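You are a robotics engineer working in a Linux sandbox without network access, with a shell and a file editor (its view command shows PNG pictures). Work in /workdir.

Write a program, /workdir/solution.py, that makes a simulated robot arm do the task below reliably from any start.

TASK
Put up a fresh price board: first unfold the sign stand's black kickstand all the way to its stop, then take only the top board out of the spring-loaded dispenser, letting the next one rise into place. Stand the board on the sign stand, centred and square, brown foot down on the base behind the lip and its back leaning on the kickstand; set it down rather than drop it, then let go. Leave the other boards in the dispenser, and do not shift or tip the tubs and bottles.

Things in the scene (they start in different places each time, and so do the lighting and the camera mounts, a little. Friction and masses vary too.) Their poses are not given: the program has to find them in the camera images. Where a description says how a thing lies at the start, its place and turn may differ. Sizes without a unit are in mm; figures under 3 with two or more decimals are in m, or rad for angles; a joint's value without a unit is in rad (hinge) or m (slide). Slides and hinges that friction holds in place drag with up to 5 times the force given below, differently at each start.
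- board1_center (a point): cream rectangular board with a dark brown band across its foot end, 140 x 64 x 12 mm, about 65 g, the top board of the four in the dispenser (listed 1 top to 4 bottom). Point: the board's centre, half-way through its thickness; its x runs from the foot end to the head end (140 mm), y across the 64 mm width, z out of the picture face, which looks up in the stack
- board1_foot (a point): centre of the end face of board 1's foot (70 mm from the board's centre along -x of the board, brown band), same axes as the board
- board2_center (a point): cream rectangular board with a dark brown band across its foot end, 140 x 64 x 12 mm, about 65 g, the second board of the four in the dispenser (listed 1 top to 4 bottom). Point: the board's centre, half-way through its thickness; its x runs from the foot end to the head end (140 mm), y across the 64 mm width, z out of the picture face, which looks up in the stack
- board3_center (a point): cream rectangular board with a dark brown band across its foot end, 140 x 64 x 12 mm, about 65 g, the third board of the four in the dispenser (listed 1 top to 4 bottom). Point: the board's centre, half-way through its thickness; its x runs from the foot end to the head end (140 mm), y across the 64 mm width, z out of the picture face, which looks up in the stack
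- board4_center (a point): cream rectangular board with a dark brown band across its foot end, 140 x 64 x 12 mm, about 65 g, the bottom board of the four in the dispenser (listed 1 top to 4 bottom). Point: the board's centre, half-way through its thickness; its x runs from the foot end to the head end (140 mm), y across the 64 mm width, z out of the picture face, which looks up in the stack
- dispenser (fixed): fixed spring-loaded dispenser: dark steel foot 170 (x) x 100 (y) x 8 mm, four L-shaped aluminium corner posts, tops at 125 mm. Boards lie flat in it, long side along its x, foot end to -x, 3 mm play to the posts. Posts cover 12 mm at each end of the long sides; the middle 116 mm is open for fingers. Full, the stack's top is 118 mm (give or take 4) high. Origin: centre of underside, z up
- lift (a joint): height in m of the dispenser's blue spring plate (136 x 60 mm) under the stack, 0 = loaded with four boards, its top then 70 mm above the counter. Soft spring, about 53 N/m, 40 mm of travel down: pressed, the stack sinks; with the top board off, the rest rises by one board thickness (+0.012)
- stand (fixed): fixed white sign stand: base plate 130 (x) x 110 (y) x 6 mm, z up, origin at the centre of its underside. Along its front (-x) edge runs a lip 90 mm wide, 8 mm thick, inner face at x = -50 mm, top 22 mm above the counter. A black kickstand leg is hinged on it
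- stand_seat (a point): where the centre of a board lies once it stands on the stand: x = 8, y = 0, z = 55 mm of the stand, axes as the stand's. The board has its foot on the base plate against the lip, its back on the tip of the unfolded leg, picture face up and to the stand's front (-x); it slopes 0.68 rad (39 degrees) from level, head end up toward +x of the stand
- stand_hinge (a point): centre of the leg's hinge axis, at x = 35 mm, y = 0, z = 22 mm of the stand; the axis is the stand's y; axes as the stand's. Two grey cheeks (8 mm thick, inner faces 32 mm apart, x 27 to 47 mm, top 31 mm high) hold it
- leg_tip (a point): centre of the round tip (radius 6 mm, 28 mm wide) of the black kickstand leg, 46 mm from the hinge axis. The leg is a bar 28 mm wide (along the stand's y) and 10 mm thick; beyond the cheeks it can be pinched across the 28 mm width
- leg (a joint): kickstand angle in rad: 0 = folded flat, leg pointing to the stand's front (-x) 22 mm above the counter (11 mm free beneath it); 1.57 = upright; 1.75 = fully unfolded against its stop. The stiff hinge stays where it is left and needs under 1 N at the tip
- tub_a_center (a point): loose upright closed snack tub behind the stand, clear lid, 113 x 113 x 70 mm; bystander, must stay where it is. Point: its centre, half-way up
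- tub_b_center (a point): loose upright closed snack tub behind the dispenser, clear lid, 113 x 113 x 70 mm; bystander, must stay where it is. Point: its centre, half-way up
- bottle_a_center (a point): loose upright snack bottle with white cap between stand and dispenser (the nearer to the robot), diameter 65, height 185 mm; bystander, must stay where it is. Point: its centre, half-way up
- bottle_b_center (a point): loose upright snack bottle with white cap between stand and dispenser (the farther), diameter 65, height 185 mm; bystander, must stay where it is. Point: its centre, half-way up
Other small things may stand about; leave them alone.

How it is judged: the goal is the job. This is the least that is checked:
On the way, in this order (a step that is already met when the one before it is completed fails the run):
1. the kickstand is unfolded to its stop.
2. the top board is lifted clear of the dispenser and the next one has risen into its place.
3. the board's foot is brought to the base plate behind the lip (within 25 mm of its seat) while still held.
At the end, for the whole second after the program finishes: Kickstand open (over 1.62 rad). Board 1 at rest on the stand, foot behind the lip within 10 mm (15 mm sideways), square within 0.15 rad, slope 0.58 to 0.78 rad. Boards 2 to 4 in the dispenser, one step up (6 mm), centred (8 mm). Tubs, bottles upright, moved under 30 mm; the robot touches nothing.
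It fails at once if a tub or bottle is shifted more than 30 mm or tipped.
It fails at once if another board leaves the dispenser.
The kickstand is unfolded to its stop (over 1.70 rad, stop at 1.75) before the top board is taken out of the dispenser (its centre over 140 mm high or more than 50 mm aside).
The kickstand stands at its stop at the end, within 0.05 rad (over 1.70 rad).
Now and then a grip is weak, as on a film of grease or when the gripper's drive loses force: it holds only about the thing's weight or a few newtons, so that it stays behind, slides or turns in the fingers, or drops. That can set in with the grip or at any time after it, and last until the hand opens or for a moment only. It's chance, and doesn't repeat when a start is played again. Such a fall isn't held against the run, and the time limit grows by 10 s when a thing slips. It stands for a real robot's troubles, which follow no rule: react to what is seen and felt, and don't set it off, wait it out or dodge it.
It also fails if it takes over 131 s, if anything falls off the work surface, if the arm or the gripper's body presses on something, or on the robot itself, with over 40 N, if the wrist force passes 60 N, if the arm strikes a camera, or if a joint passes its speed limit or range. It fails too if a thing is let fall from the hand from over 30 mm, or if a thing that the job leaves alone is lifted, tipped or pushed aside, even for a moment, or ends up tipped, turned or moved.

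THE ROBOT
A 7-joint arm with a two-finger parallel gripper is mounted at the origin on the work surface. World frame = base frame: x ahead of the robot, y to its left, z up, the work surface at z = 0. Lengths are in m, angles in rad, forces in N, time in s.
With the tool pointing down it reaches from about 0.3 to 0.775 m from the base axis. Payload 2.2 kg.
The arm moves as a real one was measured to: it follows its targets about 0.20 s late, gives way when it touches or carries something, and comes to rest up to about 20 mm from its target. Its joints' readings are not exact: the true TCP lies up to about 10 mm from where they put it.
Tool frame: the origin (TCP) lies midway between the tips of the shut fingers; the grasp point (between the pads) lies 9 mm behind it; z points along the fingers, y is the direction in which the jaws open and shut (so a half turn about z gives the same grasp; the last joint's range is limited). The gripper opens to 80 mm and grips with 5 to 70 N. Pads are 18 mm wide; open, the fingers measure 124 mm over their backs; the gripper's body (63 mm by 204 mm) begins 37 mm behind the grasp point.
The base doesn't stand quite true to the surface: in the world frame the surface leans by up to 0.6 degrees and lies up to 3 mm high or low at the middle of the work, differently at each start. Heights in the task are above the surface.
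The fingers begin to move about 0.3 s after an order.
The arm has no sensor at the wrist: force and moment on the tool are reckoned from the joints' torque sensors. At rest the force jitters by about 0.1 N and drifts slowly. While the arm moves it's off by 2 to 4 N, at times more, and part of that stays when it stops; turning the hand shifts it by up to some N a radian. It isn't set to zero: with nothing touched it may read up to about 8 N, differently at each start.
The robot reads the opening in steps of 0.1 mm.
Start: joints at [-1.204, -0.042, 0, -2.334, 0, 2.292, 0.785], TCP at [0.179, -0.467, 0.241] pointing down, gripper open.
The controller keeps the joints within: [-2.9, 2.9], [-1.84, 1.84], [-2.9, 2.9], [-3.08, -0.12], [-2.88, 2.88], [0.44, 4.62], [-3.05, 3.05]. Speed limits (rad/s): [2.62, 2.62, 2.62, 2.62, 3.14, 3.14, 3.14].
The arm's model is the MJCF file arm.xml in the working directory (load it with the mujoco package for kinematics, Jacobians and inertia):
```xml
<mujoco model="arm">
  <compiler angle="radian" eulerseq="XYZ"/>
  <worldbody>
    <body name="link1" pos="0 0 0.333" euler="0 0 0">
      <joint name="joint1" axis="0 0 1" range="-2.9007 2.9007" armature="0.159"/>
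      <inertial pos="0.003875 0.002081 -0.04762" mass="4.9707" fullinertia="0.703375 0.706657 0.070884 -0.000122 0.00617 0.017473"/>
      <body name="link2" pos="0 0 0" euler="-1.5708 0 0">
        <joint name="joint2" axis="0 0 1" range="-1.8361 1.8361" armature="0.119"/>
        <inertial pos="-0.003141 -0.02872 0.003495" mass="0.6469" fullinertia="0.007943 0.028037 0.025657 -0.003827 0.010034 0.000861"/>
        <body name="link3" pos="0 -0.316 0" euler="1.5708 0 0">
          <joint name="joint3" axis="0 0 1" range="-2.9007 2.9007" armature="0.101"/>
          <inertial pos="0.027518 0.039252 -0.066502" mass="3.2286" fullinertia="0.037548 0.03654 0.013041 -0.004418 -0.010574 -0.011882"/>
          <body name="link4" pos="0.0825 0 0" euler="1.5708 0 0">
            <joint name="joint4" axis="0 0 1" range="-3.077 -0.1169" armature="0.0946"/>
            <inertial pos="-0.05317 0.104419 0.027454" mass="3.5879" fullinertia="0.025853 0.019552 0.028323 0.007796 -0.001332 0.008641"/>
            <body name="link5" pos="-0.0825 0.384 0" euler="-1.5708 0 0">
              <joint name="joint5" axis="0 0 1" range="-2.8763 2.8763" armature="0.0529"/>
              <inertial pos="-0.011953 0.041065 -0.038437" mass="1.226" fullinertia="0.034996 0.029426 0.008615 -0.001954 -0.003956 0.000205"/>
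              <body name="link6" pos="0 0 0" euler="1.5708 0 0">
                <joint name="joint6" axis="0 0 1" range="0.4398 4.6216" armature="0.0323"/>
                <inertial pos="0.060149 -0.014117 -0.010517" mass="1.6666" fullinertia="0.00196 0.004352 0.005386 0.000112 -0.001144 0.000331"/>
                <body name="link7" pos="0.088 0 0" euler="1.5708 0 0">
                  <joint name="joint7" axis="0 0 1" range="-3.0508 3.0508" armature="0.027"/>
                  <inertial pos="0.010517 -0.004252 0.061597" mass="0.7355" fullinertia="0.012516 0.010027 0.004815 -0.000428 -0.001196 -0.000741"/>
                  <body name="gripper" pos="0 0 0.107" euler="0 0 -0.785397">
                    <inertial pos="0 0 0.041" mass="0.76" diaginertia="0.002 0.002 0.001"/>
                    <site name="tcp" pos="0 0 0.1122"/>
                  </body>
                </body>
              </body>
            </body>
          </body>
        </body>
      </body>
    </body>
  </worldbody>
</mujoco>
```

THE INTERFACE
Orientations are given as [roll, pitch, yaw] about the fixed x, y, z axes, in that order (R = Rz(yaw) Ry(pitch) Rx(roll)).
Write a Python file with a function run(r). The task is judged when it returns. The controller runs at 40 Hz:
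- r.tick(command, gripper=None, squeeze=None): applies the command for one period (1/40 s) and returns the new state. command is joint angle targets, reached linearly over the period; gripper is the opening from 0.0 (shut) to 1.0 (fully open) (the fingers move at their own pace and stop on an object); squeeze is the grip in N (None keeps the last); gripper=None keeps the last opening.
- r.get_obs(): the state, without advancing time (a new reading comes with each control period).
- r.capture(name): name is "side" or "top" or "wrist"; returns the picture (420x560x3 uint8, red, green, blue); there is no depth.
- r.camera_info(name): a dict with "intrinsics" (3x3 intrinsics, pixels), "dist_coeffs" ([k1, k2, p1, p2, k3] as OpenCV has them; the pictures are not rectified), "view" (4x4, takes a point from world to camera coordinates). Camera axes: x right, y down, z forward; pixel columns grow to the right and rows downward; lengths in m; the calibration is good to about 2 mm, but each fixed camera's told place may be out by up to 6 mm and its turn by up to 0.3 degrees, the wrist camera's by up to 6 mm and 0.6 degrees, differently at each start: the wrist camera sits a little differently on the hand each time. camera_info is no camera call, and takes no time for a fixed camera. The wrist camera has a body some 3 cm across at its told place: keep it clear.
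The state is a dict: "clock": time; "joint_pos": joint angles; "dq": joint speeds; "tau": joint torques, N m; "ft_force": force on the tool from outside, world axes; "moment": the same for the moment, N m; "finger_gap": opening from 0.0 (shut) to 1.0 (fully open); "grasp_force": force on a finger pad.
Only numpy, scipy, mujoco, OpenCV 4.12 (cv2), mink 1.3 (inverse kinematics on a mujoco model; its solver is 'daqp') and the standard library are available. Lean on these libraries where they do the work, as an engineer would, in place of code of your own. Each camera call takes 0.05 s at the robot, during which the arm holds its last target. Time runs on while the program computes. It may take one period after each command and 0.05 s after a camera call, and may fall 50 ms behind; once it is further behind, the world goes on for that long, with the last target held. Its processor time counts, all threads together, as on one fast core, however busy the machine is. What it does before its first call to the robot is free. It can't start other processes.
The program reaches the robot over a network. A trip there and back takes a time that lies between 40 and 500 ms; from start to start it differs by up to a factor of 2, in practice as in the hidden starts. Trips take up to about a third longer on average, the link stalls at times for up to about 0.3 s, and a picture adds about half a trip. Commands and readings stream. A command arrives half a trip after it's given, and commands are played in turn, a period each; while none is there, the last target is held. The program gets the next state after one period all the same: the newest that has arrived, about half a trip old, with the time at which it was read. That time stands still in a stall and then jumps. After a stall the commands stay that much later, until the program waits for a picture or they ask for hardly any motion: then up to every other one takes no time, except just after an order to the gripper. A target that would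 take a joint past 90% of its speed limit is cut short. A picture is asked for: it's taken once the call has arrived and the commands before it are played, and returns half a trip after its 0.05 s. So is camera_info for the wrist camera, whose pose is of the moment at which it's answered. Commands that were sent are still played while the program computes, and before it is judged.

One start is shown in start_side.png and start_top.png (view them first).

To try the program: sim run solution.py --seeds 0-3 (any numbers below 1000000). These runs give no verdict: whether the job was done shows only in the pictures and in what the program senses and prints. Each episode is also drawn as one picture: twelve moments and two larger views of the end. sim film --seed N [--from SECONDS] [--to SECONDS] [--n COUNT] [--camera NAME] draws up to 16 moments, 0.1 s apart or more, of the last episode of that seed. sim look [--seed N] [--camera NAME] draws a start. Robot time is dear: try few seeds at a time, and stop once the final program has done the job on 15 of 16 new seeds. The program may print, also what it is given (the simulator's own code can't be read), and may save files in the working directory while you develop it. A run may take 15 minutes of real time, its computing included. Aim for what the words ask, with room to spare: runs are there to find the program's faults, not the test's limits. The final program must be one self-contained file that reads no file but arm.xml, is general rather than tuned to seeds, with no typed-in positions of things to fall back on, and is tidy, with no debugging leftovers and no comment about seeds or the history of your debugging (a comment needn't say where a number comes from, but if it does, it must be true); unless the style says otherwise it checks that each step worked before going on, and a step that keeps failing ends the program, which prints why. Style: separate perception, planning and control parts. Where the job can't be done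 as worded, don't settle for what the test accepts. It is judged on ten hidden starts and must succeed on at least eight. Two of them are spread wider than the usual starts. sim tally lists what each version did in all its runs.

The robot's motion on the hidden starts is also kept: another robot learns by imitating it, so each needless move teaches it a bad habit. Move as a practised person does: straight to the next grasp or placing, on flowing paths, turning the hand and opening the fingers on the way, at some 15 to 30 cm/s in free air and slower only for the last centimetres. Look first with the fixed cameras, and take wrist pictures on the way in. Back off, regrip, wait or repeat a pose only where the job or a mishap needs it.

```bash
cd /workdir; ls -la; cat arm.xml | head -5; sim --help; nproc; python -V
```

View /workdir/start_side.png

View /workdir/start_top.png

```text
total 600
drwxr-xr-x  3 agent agent   4096 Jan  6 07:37 .
drwxr-xr-x 23 root  root    4096 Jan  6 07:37 ..
-rw-r--r--  1 agent agent   2539 Jan  1  1970 arm.xml
drwxr-xr-x  2 agent agent   4096 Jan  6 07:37 pics
-rw-r--r--  1 agent agent 306197 Jan  1  1970 start_side.png
-rw-r--r--  1 agent agent 289327 Jan  1  1970 start_top.png
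<mujoco model="arm">
  <compiler angle="radian" eulerseq="XYZ"/>
  <worldbody>
    <body name="link1" pos="0 0 0.333" euler="0 0 0">
      <joint name="joint1" axis="0 0 1" range="-2.9007 2.9007" armature="0.159"/>
usage: sim [-h] {run,look,film,tally} ...

positional arguments:
  {run,look,film,tally}

options:
  -h, --help            show this help message and exit
4
Python 3.13.15
```

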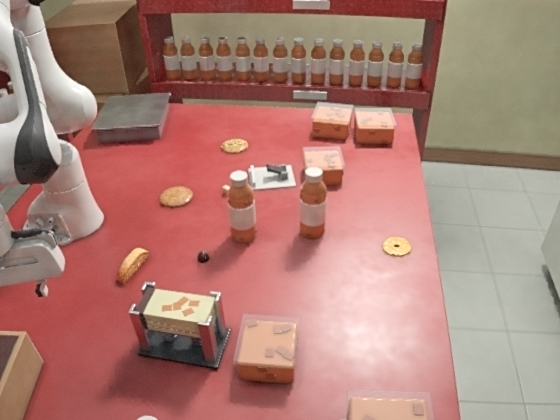

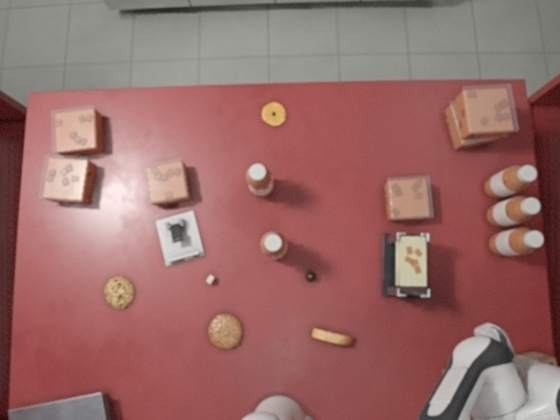

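```bash
cd /workdir; for c in run look film tally; do sim $c --help; done; ls pics; sim look --seed 1; sim look --seed 1 --camera wrist; ls pics; pip list 2>/dev/null
```

```text
usage: sim run [-h] [--seeds SEEDS] [--film] program

positional arguments:
  program

options:
  -h, --help     show this help message and exit
  --seeds SEEDS
  --film
usage: sim look [-h] [--seed SEED] [--camera CAMERA]

options:
  -h, --help       show this help message and exit
  --seed SEED
  --camera CAMERA
usage: sim film [-h] [--seed SEED] [--from START] [--to STOP] [--n N]
                [--camera CAMERA]

options:
  -h, --help       show this help message and exit
  --seed SEED
  --from START
  --to STOP
  --n N
  --camera CAMERA
usage: sim tally [-h] [program]

positional arguments:
  program

options:
  -h, --help  show this help message and exit
picture: /workdir/pics/look_1.png
picture: /workdir/pics/look_2.png
look_1.png
look_2.png
```

```bash
cd /workdir; for s in 2 3 4 5 6 7; do sim look --seed $s; done; python -c "
import cv2,glob
for f in sorted(glob.glob('pics/*')): print(f,cv2.imread(f).shape)"
```

View /workdir/pics/look_1.png

View /workdir/pics/look_2.png

```text
picture: /workdir/pics/look_3.png
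picture: /workdir/pics/look_4.png
picture: /workdir/pics/look_5.png
picture: /workdir/pics/look_6.png
picture: /workdir/pics/look_7.png
picture: /workdir/pics/look_8.png
pics/look_1.png (420, 560, 3)
pics/look_2.png (420, 560, 3)
pics/look_3.png (420, 560, 3)
pics/look_4.png (420, 560, 3)
pics/look_5.png (420, 560, 3)
pics/look_6.png (420, 560, 3)
pics/look_7.png (420, 560, 3)
pics/look_8.png (420, 560, 3)
```

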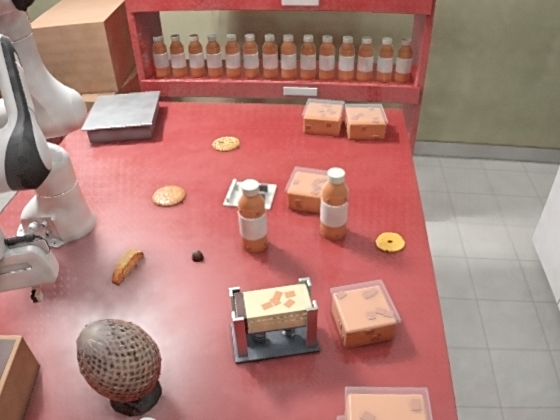

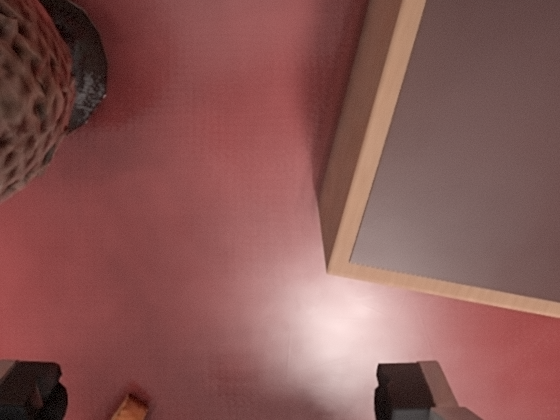

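```bash
cd /workdir; mkdir -p d; cat > grab.py <<'E'
import numpy as np, pickle, time, os
def run(r):
    o=r.get_obs(); d={'obs':o}
    for c in ('top','side','wrist'):
        d[c]=r.capture(c); d[c+'_i']=r.camera_info(c); print(c,r.get_obs()['clock'])
    n=len(os.listdir('d'))
    pickle.dump(d,open('d/s%d_%d.pkl'%(n,os.getpid()),'wb'))
    np.set_printoptions(precision=4,suppress=True)
    if n==0: print(o); [print(d[c+'_i']) for c in ('top','side','wrist')]
E
time sim run grab.py --seeds 0-3; ls d pics
```

```bash
cd /workdir; python -c "
import cv2,numpy as np
a=[cv2.imread('pics/look_%d.png'%i) for i in range(3,9)]
cv2.imwrite('m.png',np.vstack([np.hstack(a[:3]),np.hstack(a[3:])]))"
```

View /workdir/m.png

```text
seed 0: ran (3.51 s)
  peaks (forces smoothed over 0.04 s; joint_speed as a share of its limit): {'wrist_N': 0.06, 'joint_speed': 0.0}
  printed:
    top 0.4167
    side 1.025
    wrist 2.0083
seed 1: ran (4.2 s)
  peaks (forces smoothed over 0.04 s; joint_speed as a share of its limit): {'wrist_N': 0.07, 'joint_speed': 0.0}
  printed:
    top 0.5333
    side 1.3417
    wrist 2.65
seed 2: ran (3.35 s)
  peaks (forces smoothed over 0.04 s; joint_speed as a share of its limit): {'wrist_N': 0.06, 'joint_speed': 0.0}
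  printed:
    top 0.3917
    side 0.9667
    wrist 1.875
    {'clock': 0.0, 'joint_pos': array([-1.2041, -0.0327,  0.0001, -2.3345, -0.    ,  2.292 ,  0.7854]), 'dq': array([ 0.0006,  0.0007,  0.0006, -0.0006,  0.0007, -0.0002,  0.    ]), 'tau': array([ -0.062 , -29.2767,  -0.0806,  22.5093,   0.3426,   2.7744,
             0.0427]), 'ft_force': array([-0.1271, -0.019 , -2.1921]), 'moment': array([ 0.0471, -0.1622, -0.004 ]), 'grasp_force': 0.0, 'finger_gap': 0.999726708074534}
    {'intrinsics': array([[441.265 ,   0.    , 274.156 ],
           [  0.    , 441.265 , 207.3676],
           [  0.    ,   0.    ,   1.    ]]), 'dist_coeffs': array([-0.0696,  0.    ,  0.    ,  0.    ,  0.    ]), 'view': array([[ 0.0143, -0.9997,  0.0209, -0.0388],
           [-0.9822, -0.018 , -0.1868,  0.5949],
           [ 0.1871, -0.0178, -0.9822,  1.1487],
           [ 0.    ,  0.    ,  0.    ,  1.    ]])}
    {'intrinsics': array([[481.6603,   0.    , 282.0788],
           [  0.    , 481.6603, 211.9786],
           [  0.    ,   0.    ,   1.    ]]), 'dist_coeffs': array([-0.1602,  0.    ,  0.    ,  0.    ,  0.    ]), 'view': array([[ 0.993 ,  0.1172,  0.0144, -0.5907],
           [ 0.0863, -0.6374, -0.7657, -0.0054],
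           [-0.0806,  0.7616, -0.643 ,  1.2728],
           [ 0.    ,  0.    ,  0.    ,  1.    ]])}
    {'intrinsics': array([[458.1943,   0.    , 285.5838],
           [  0.    , 458.1943, 210.412 ],
           [  0.    ,   0.    ,   1.    ]]), 'dist_coeffs': array([-0.0731,  0.    ,  0.    ,  0.    ,  0.    ]), 'view': array([[-0.9336, -0.3584, -0.0002, -0.0135],
           [-0.3317,  0.8638,  0.3793,  0.4134],
           [-0.1357,  0.3542, -0.9253,  0.5243],
           [ 0.    ,  0.    ,  0.    ,  1.    ]])}
seed 3: ran (3.68 s)
  peaks (forces smoothed over 0.04 s; joint_speed as a share of its limit): {'wrist_N': 0.06, 'joint_speed': 0.0}
  printed:
    top 0.4417
    side 1.0917
    wrist 2.175
4 run
d:
s0_1333.pkl
s1_1335.pkl
s2_1332.pkl
s3_1331.pkl

pics:
look_1.png
look_2.png
look_3.png
look_4.png
look_5.png
look_6.png
look_7.png
look_8.png

real	0m5.448s
user	0m0.021s
sys	0m0.009s
```

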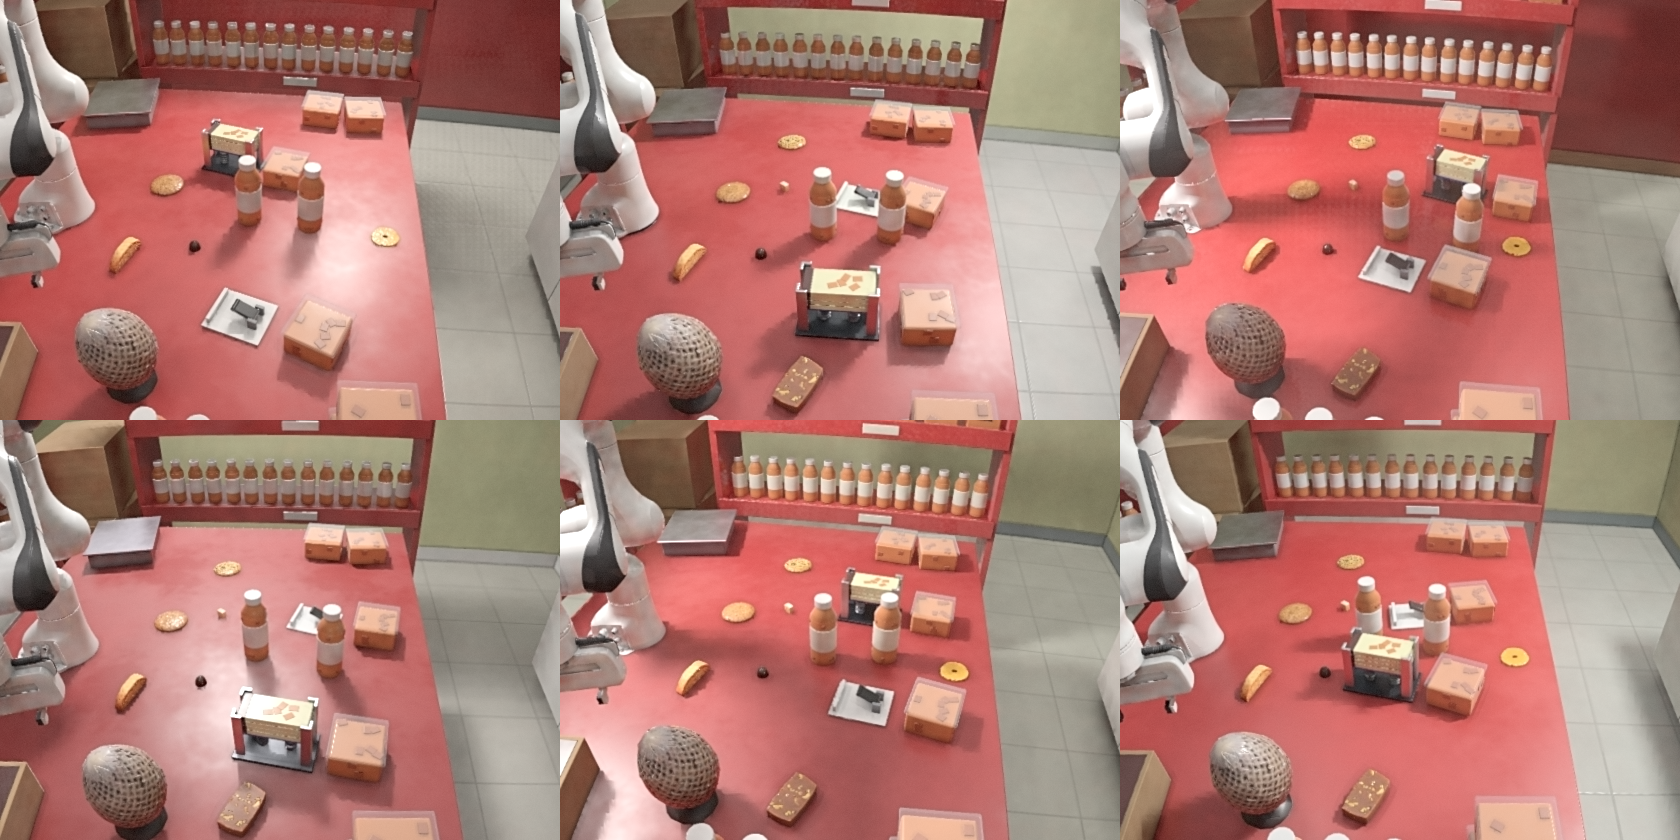

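```bash
cd /workdir; mkdir -p looks; for s in $(seq 2 13); do f=$(sim look --seed $s --camera top | cut -d' ' -f2); mv $f looks/top_$s.png; done; python -c "
import cv2,numpy as np,pickle,glob
a=[cv2.imread('looks/top_%d.png'%i) for i in range(2,14)]
cv2.imwrite('m.png',np.vstack([np.hstack(a[i:i+3]) for i in (0,3,6,9)]))
np.set_printoptions(precision=4,suppress=True)
import mujoco
m=mujoco.MjModel.from_xml_path('arm.xml');dd=mujoco.MjData(m)
for f in sorted(glob.glob('d/*')):
  d=pickle.load(open(f,'rb')); dd.qpos[:]=d['obs']['joint_pos'];mujoco.mj_kinematics(m,dd)
  T=np.eye(4);T[:3,:3]=dd.site_xmat[0].reshape(3,3);T[:3,3]=dd.site_xpos[0]
  print(T[:3,3]);print(np.linalg.inv(T)@np.linalg.inv(d['wrist_i']['view'])); print(d['wrist_i']['intrinsics'].ravel(),np.linalg.inv(d['top_i']['view'])[:3,3],np.linalg.inv(d['side_i']['view'])[:3,3])
print(T)
"
```

View /workdir/m.png

```text
[ 0.1789 -0.4657  0.2365]
[[-0.0002 -0.929  -0.3702  0.0815]
 [ 1.     -0.0001 -0.0003  0.0137]
 [ 0.0002 -0.3702  0.929  -0.0926]
 [ 0.      0.      0.      1.    ]]
[458.1943   0.     285.5838   0.     458.1943 210.412    0.       0.
   1.    ] [ 0.37   -0.0077  1.2401] [ 0.6896 -0.9036  0.8227]
[ 0.1789 -0.4657  0.2365]
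[[-0.0002 -0.929  -0.3702  0.0815]
 [ 1.     -0.0001 -0.0003  0.0137]
 [ 0.0002 -0.3702  0.929  -0.0926]
 [ 0.      0.      0.      1.    ]]
[458.1943   0.     285.5838   0.     458.1943 210.412    0.       0.
   1.    ] [ 0.3729 -0.0194  1.2376] [ 0.6669 -0.8946  0.7898]
[ 0.1789 -0.4657  0.2365]
[[-0.0002 -0.929  -0.3702  0.0815]
 [ 1.     -0.0001 -0.0003  0.0137]
 [ 0.0002 -0.3702  0.929  -0.0926]
 [ 0.      0.      0.      1.    ]]
[458.1943   0.     285.5838   0.     458.1943 210.412    0.       0.
   1.    ] [ 0.371  -0.0154  1.2373] [ 0.7015 -0.9014  0.8069]
[ 0.1789 -0.4657  0.2365]
[[-0.0002 -0.929  -0.3702  0.0815]
 [ 1.     -0.0001 -0.0003  0.0137]
 [ 0.0002 -0.3702  0.929  -0.0926]
 [ 0.      0.      0.      1.    ]]
[458.1943   0.     285.5838   0.     458.1943 210.412    0.       0.
   1.    ] [ 0.3784 -0.0334  1.2173] [ 0.6954 -0.9206  0.7907]
[[ 0.3586 -0.9335 -0.0035  0.1789]
 [-0.9334 -0.3586  0.0092 -0.4657]
 [-0.0098 -0.     -1.      0.2365]
 [ 0.      0.      0.      1.    ]]
```

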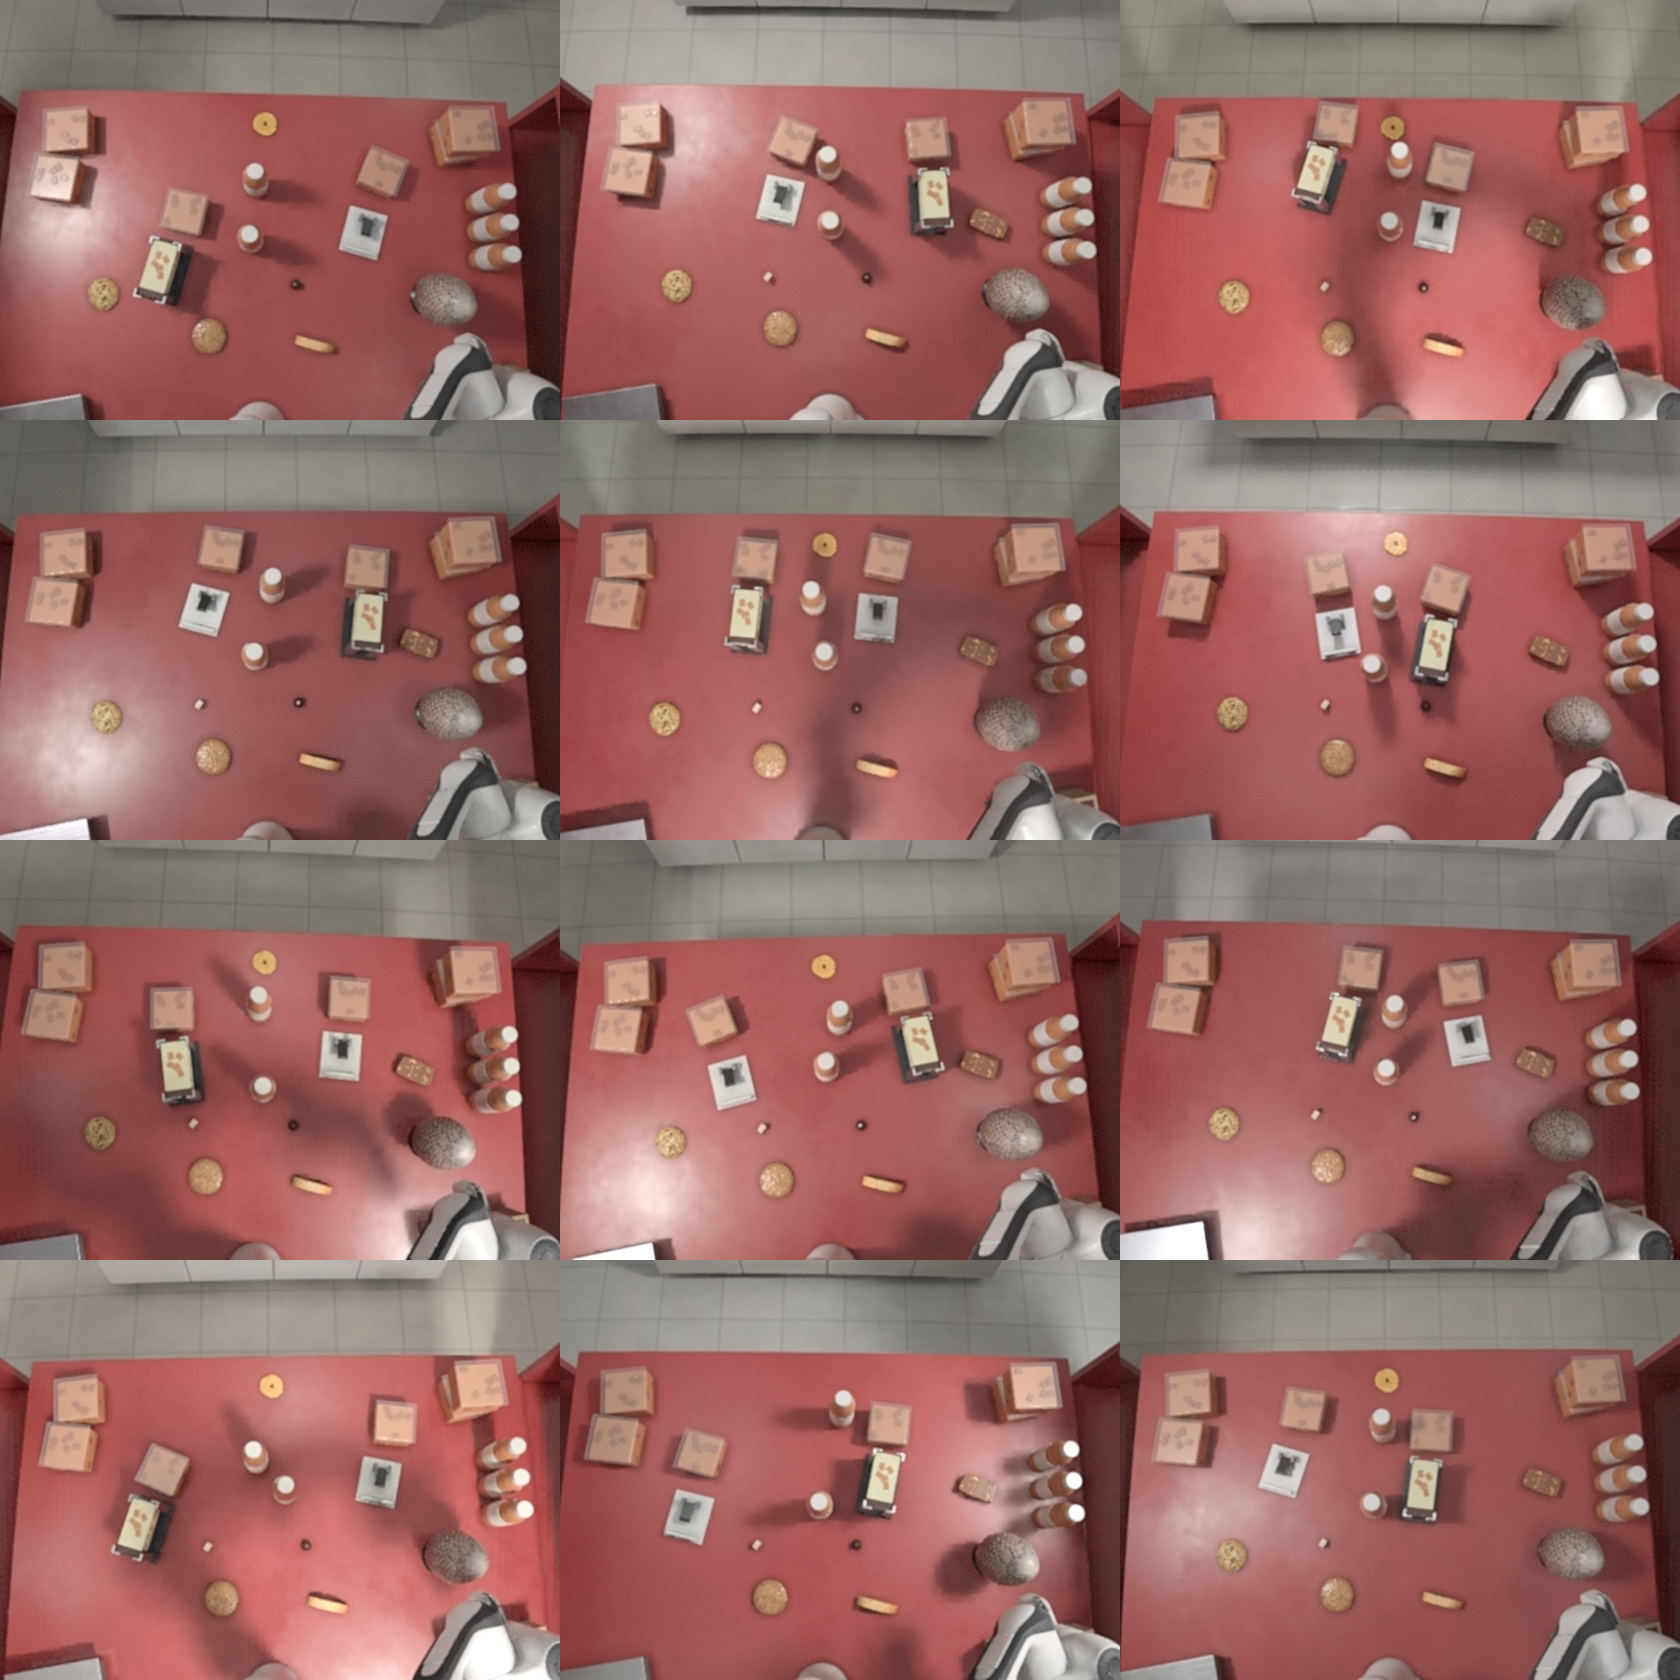

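```bash
cd /workdir; cat > probe.py <<'E'
import numpy as np, pickle, os, cv2, mujoco, mink
from scipy.spatial.transform import Rotation as Rot
m=mujoco.MjModel.from_xml_path('arm.xml'); cfg=mink.Configuration(m)
ft=mink.FrameTask('tcp','site',1.,1.,lm_damping=1e-3); pt=mink.PostureTask(m,cost=np.array([0,0,.05,0,0,0,0]))
pt.set_target(np.zeros(7))
def fk(q):
    cfg.update(q); return cfg.get_transform_frame_to_world('tcp','site').as_matrix()
def ik(T,q,n=30):
    cfg.update(q); ft.set_target(mink.SE3.from_matrix(T))
    for i in range(n): cfg.integrate_inplace(mink.solve_ik(cfg,[ft,pt],1.,'daqp',damping=1e-3),1.)
    return cfg.q.copy()
def pose(p,yaw,tilt=0):
    T=np.eye(4);T[:3,:3]=Rot.from_euler('xyz',[np.pi,-tilt,yaw]).as_matrix();T[:3,3]=p;return T
def back(info,uv,z):
    n=cv2.undistortPoints(np.array(uv,float).reshape(-1,1,2),info['intrinsics'],info['dist_coeffs']).reshape(-1,2)
    W=np.linalg.inv(info['view']);d=np.c_[n,np.ones(len(n))]@W[:3,:3].T
    return W[:3,3]+d*((z-W[2,3])/d[:,2])[:,None]
def find(img,info,mask,z,size):
    n,l,s,c=cv2.connectedComponentsWithStats(mask.astype(np.uint8));best=[]
    for i in range(1,n):
        if s[i,4]<200: continue
        P=back(info,np.argwhere(l==i)[:,::-1],z)[:,:2]
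        (x,y),(w,h),a=cv2.minAreaRect(P.astype(np.float32)); a=np.radians(a)
        if w<h: w,h,a=h,w,a+np.pi/2
        if .3<x<.85 and abs(y)<.5: best.append((abs(w-size[0])+abs(h-size[1]),x,y,(a+np.pi/2)%np.pi-np.pi/2))
    return min(best)
def run(r):
    D={'log':[],'pics':[]}
    o=r.get_obs(); q=o['joint_pos'].copy()
    for c in ('top','side','wrist'): D[c]=r.capture(c); D[c+'_i']=r.camera_info(c)
    D['obs']=o
    h=cv2.cvtColor(D['top'],cv2.COLOR_RGB2HSV)
    S=find(D['top'],D['top_i'],(h[...,1]<40)&(h[...,2]>130),.006,(.13,.11))
    B=find(D['top'],D['top_i'],(h[...,0]>18)&(h[...,0]<40)&(h[...,1]>30)&(h[...,2]>130),.118,(.125,.064))
    print(S,B); D['S']=S;D['B']=B
    def tick(q,g=None):
        o=r.tick(q,gripper=g);D['log'].append((q.copy(),o))
    def go(T,t,hold=1.2,g=None):
        nonlocal q
        q1=ik(T,q)
        for s in np.linspace(0,1,int(t*40)): tick(q+(q1-q)*(10*s**3-15*s**4+6*s**5),g)
        q=q1
        for i in range(int(hold*40)): tick(q)
    def pic(tag):
        o0=r.get_obs();im=r.capture('wrist');o=r.get_obs();D['pics'].append((tag,im,o0,o,len(D['log'])))
    go(pose([.25,-.35,.36],-.9),1.2,0)
    go(pose([S[1],S[2],.3],S[3]),3);pic('s')
    go(pose([S[1],S[2],.2],S[3]),1);pic('s')
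    go(pose([S[1]-.01,S[2],.16],S[3]),1,g=.6);pic('s')
    go(pose([S[1]-.05,S[2],.22],S[3],.35),1.5,g=1.);pic('s')
    go(pose([S[1],S[2],.28],S[3]),1,0)
    go(pose([B[1],B[2],.28],B[3]),2.5);pic('b')
    go(pose([B[1],B[2],.2],B[3]),1);pic('b')
    go(pose([B[1],B[2],.16],B[3]),1);pic('b')
    go(pose([B[1],B[2],.16],B[3]),.1,g=0.);pic('b')
    pickle.dump(D,open('d/p_%.3f.pkl'%S[1],'wb'))
E
sim run probe.py --seeds 0,2; ls d
```

```text
seed 0: ran (31.36 s)
  peaks (forces smoothed over 0.04 s; joint_speed as a share of its limit): {'wrist_N': 1.41, 'joint_speed': 0.34}
  printed:
    (0.002051432132720951, 0.5152384042739868, -0.10534593462944031, np.float64(0.1354184041567883)) (0.004043313920497893, 0.47079795598983765, 0.28901708126068115, np.float64(-0.24758383337447043))
seed 2: ran (30.93 s)
  peaks (forces smoothed over 0.04 s; joint_speed as a share of its limit): {'wrist_N': 3.32, 'joint_speed': 0.38}
  printed:
    (0.0027590149641037037, 0.5385060906410217, -0.2833334505558014, np.float64(-0.2652098318911049)) (0.002543169319629668, 0.428042471408844, 0.2600383460521698, np.float64(-0.21095657995428319))
seed 0 drawn, picture: /workdir/pics/film_6_0.png
seed 2 drawn, picture: /workdir/pics/film_6_2.png
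2 run
p_0.515.pkl
p_0.539.pkl
s0_1333.pkl
s1_1335.pkl
s2_1332.pkl
s3_1331.pkl
```

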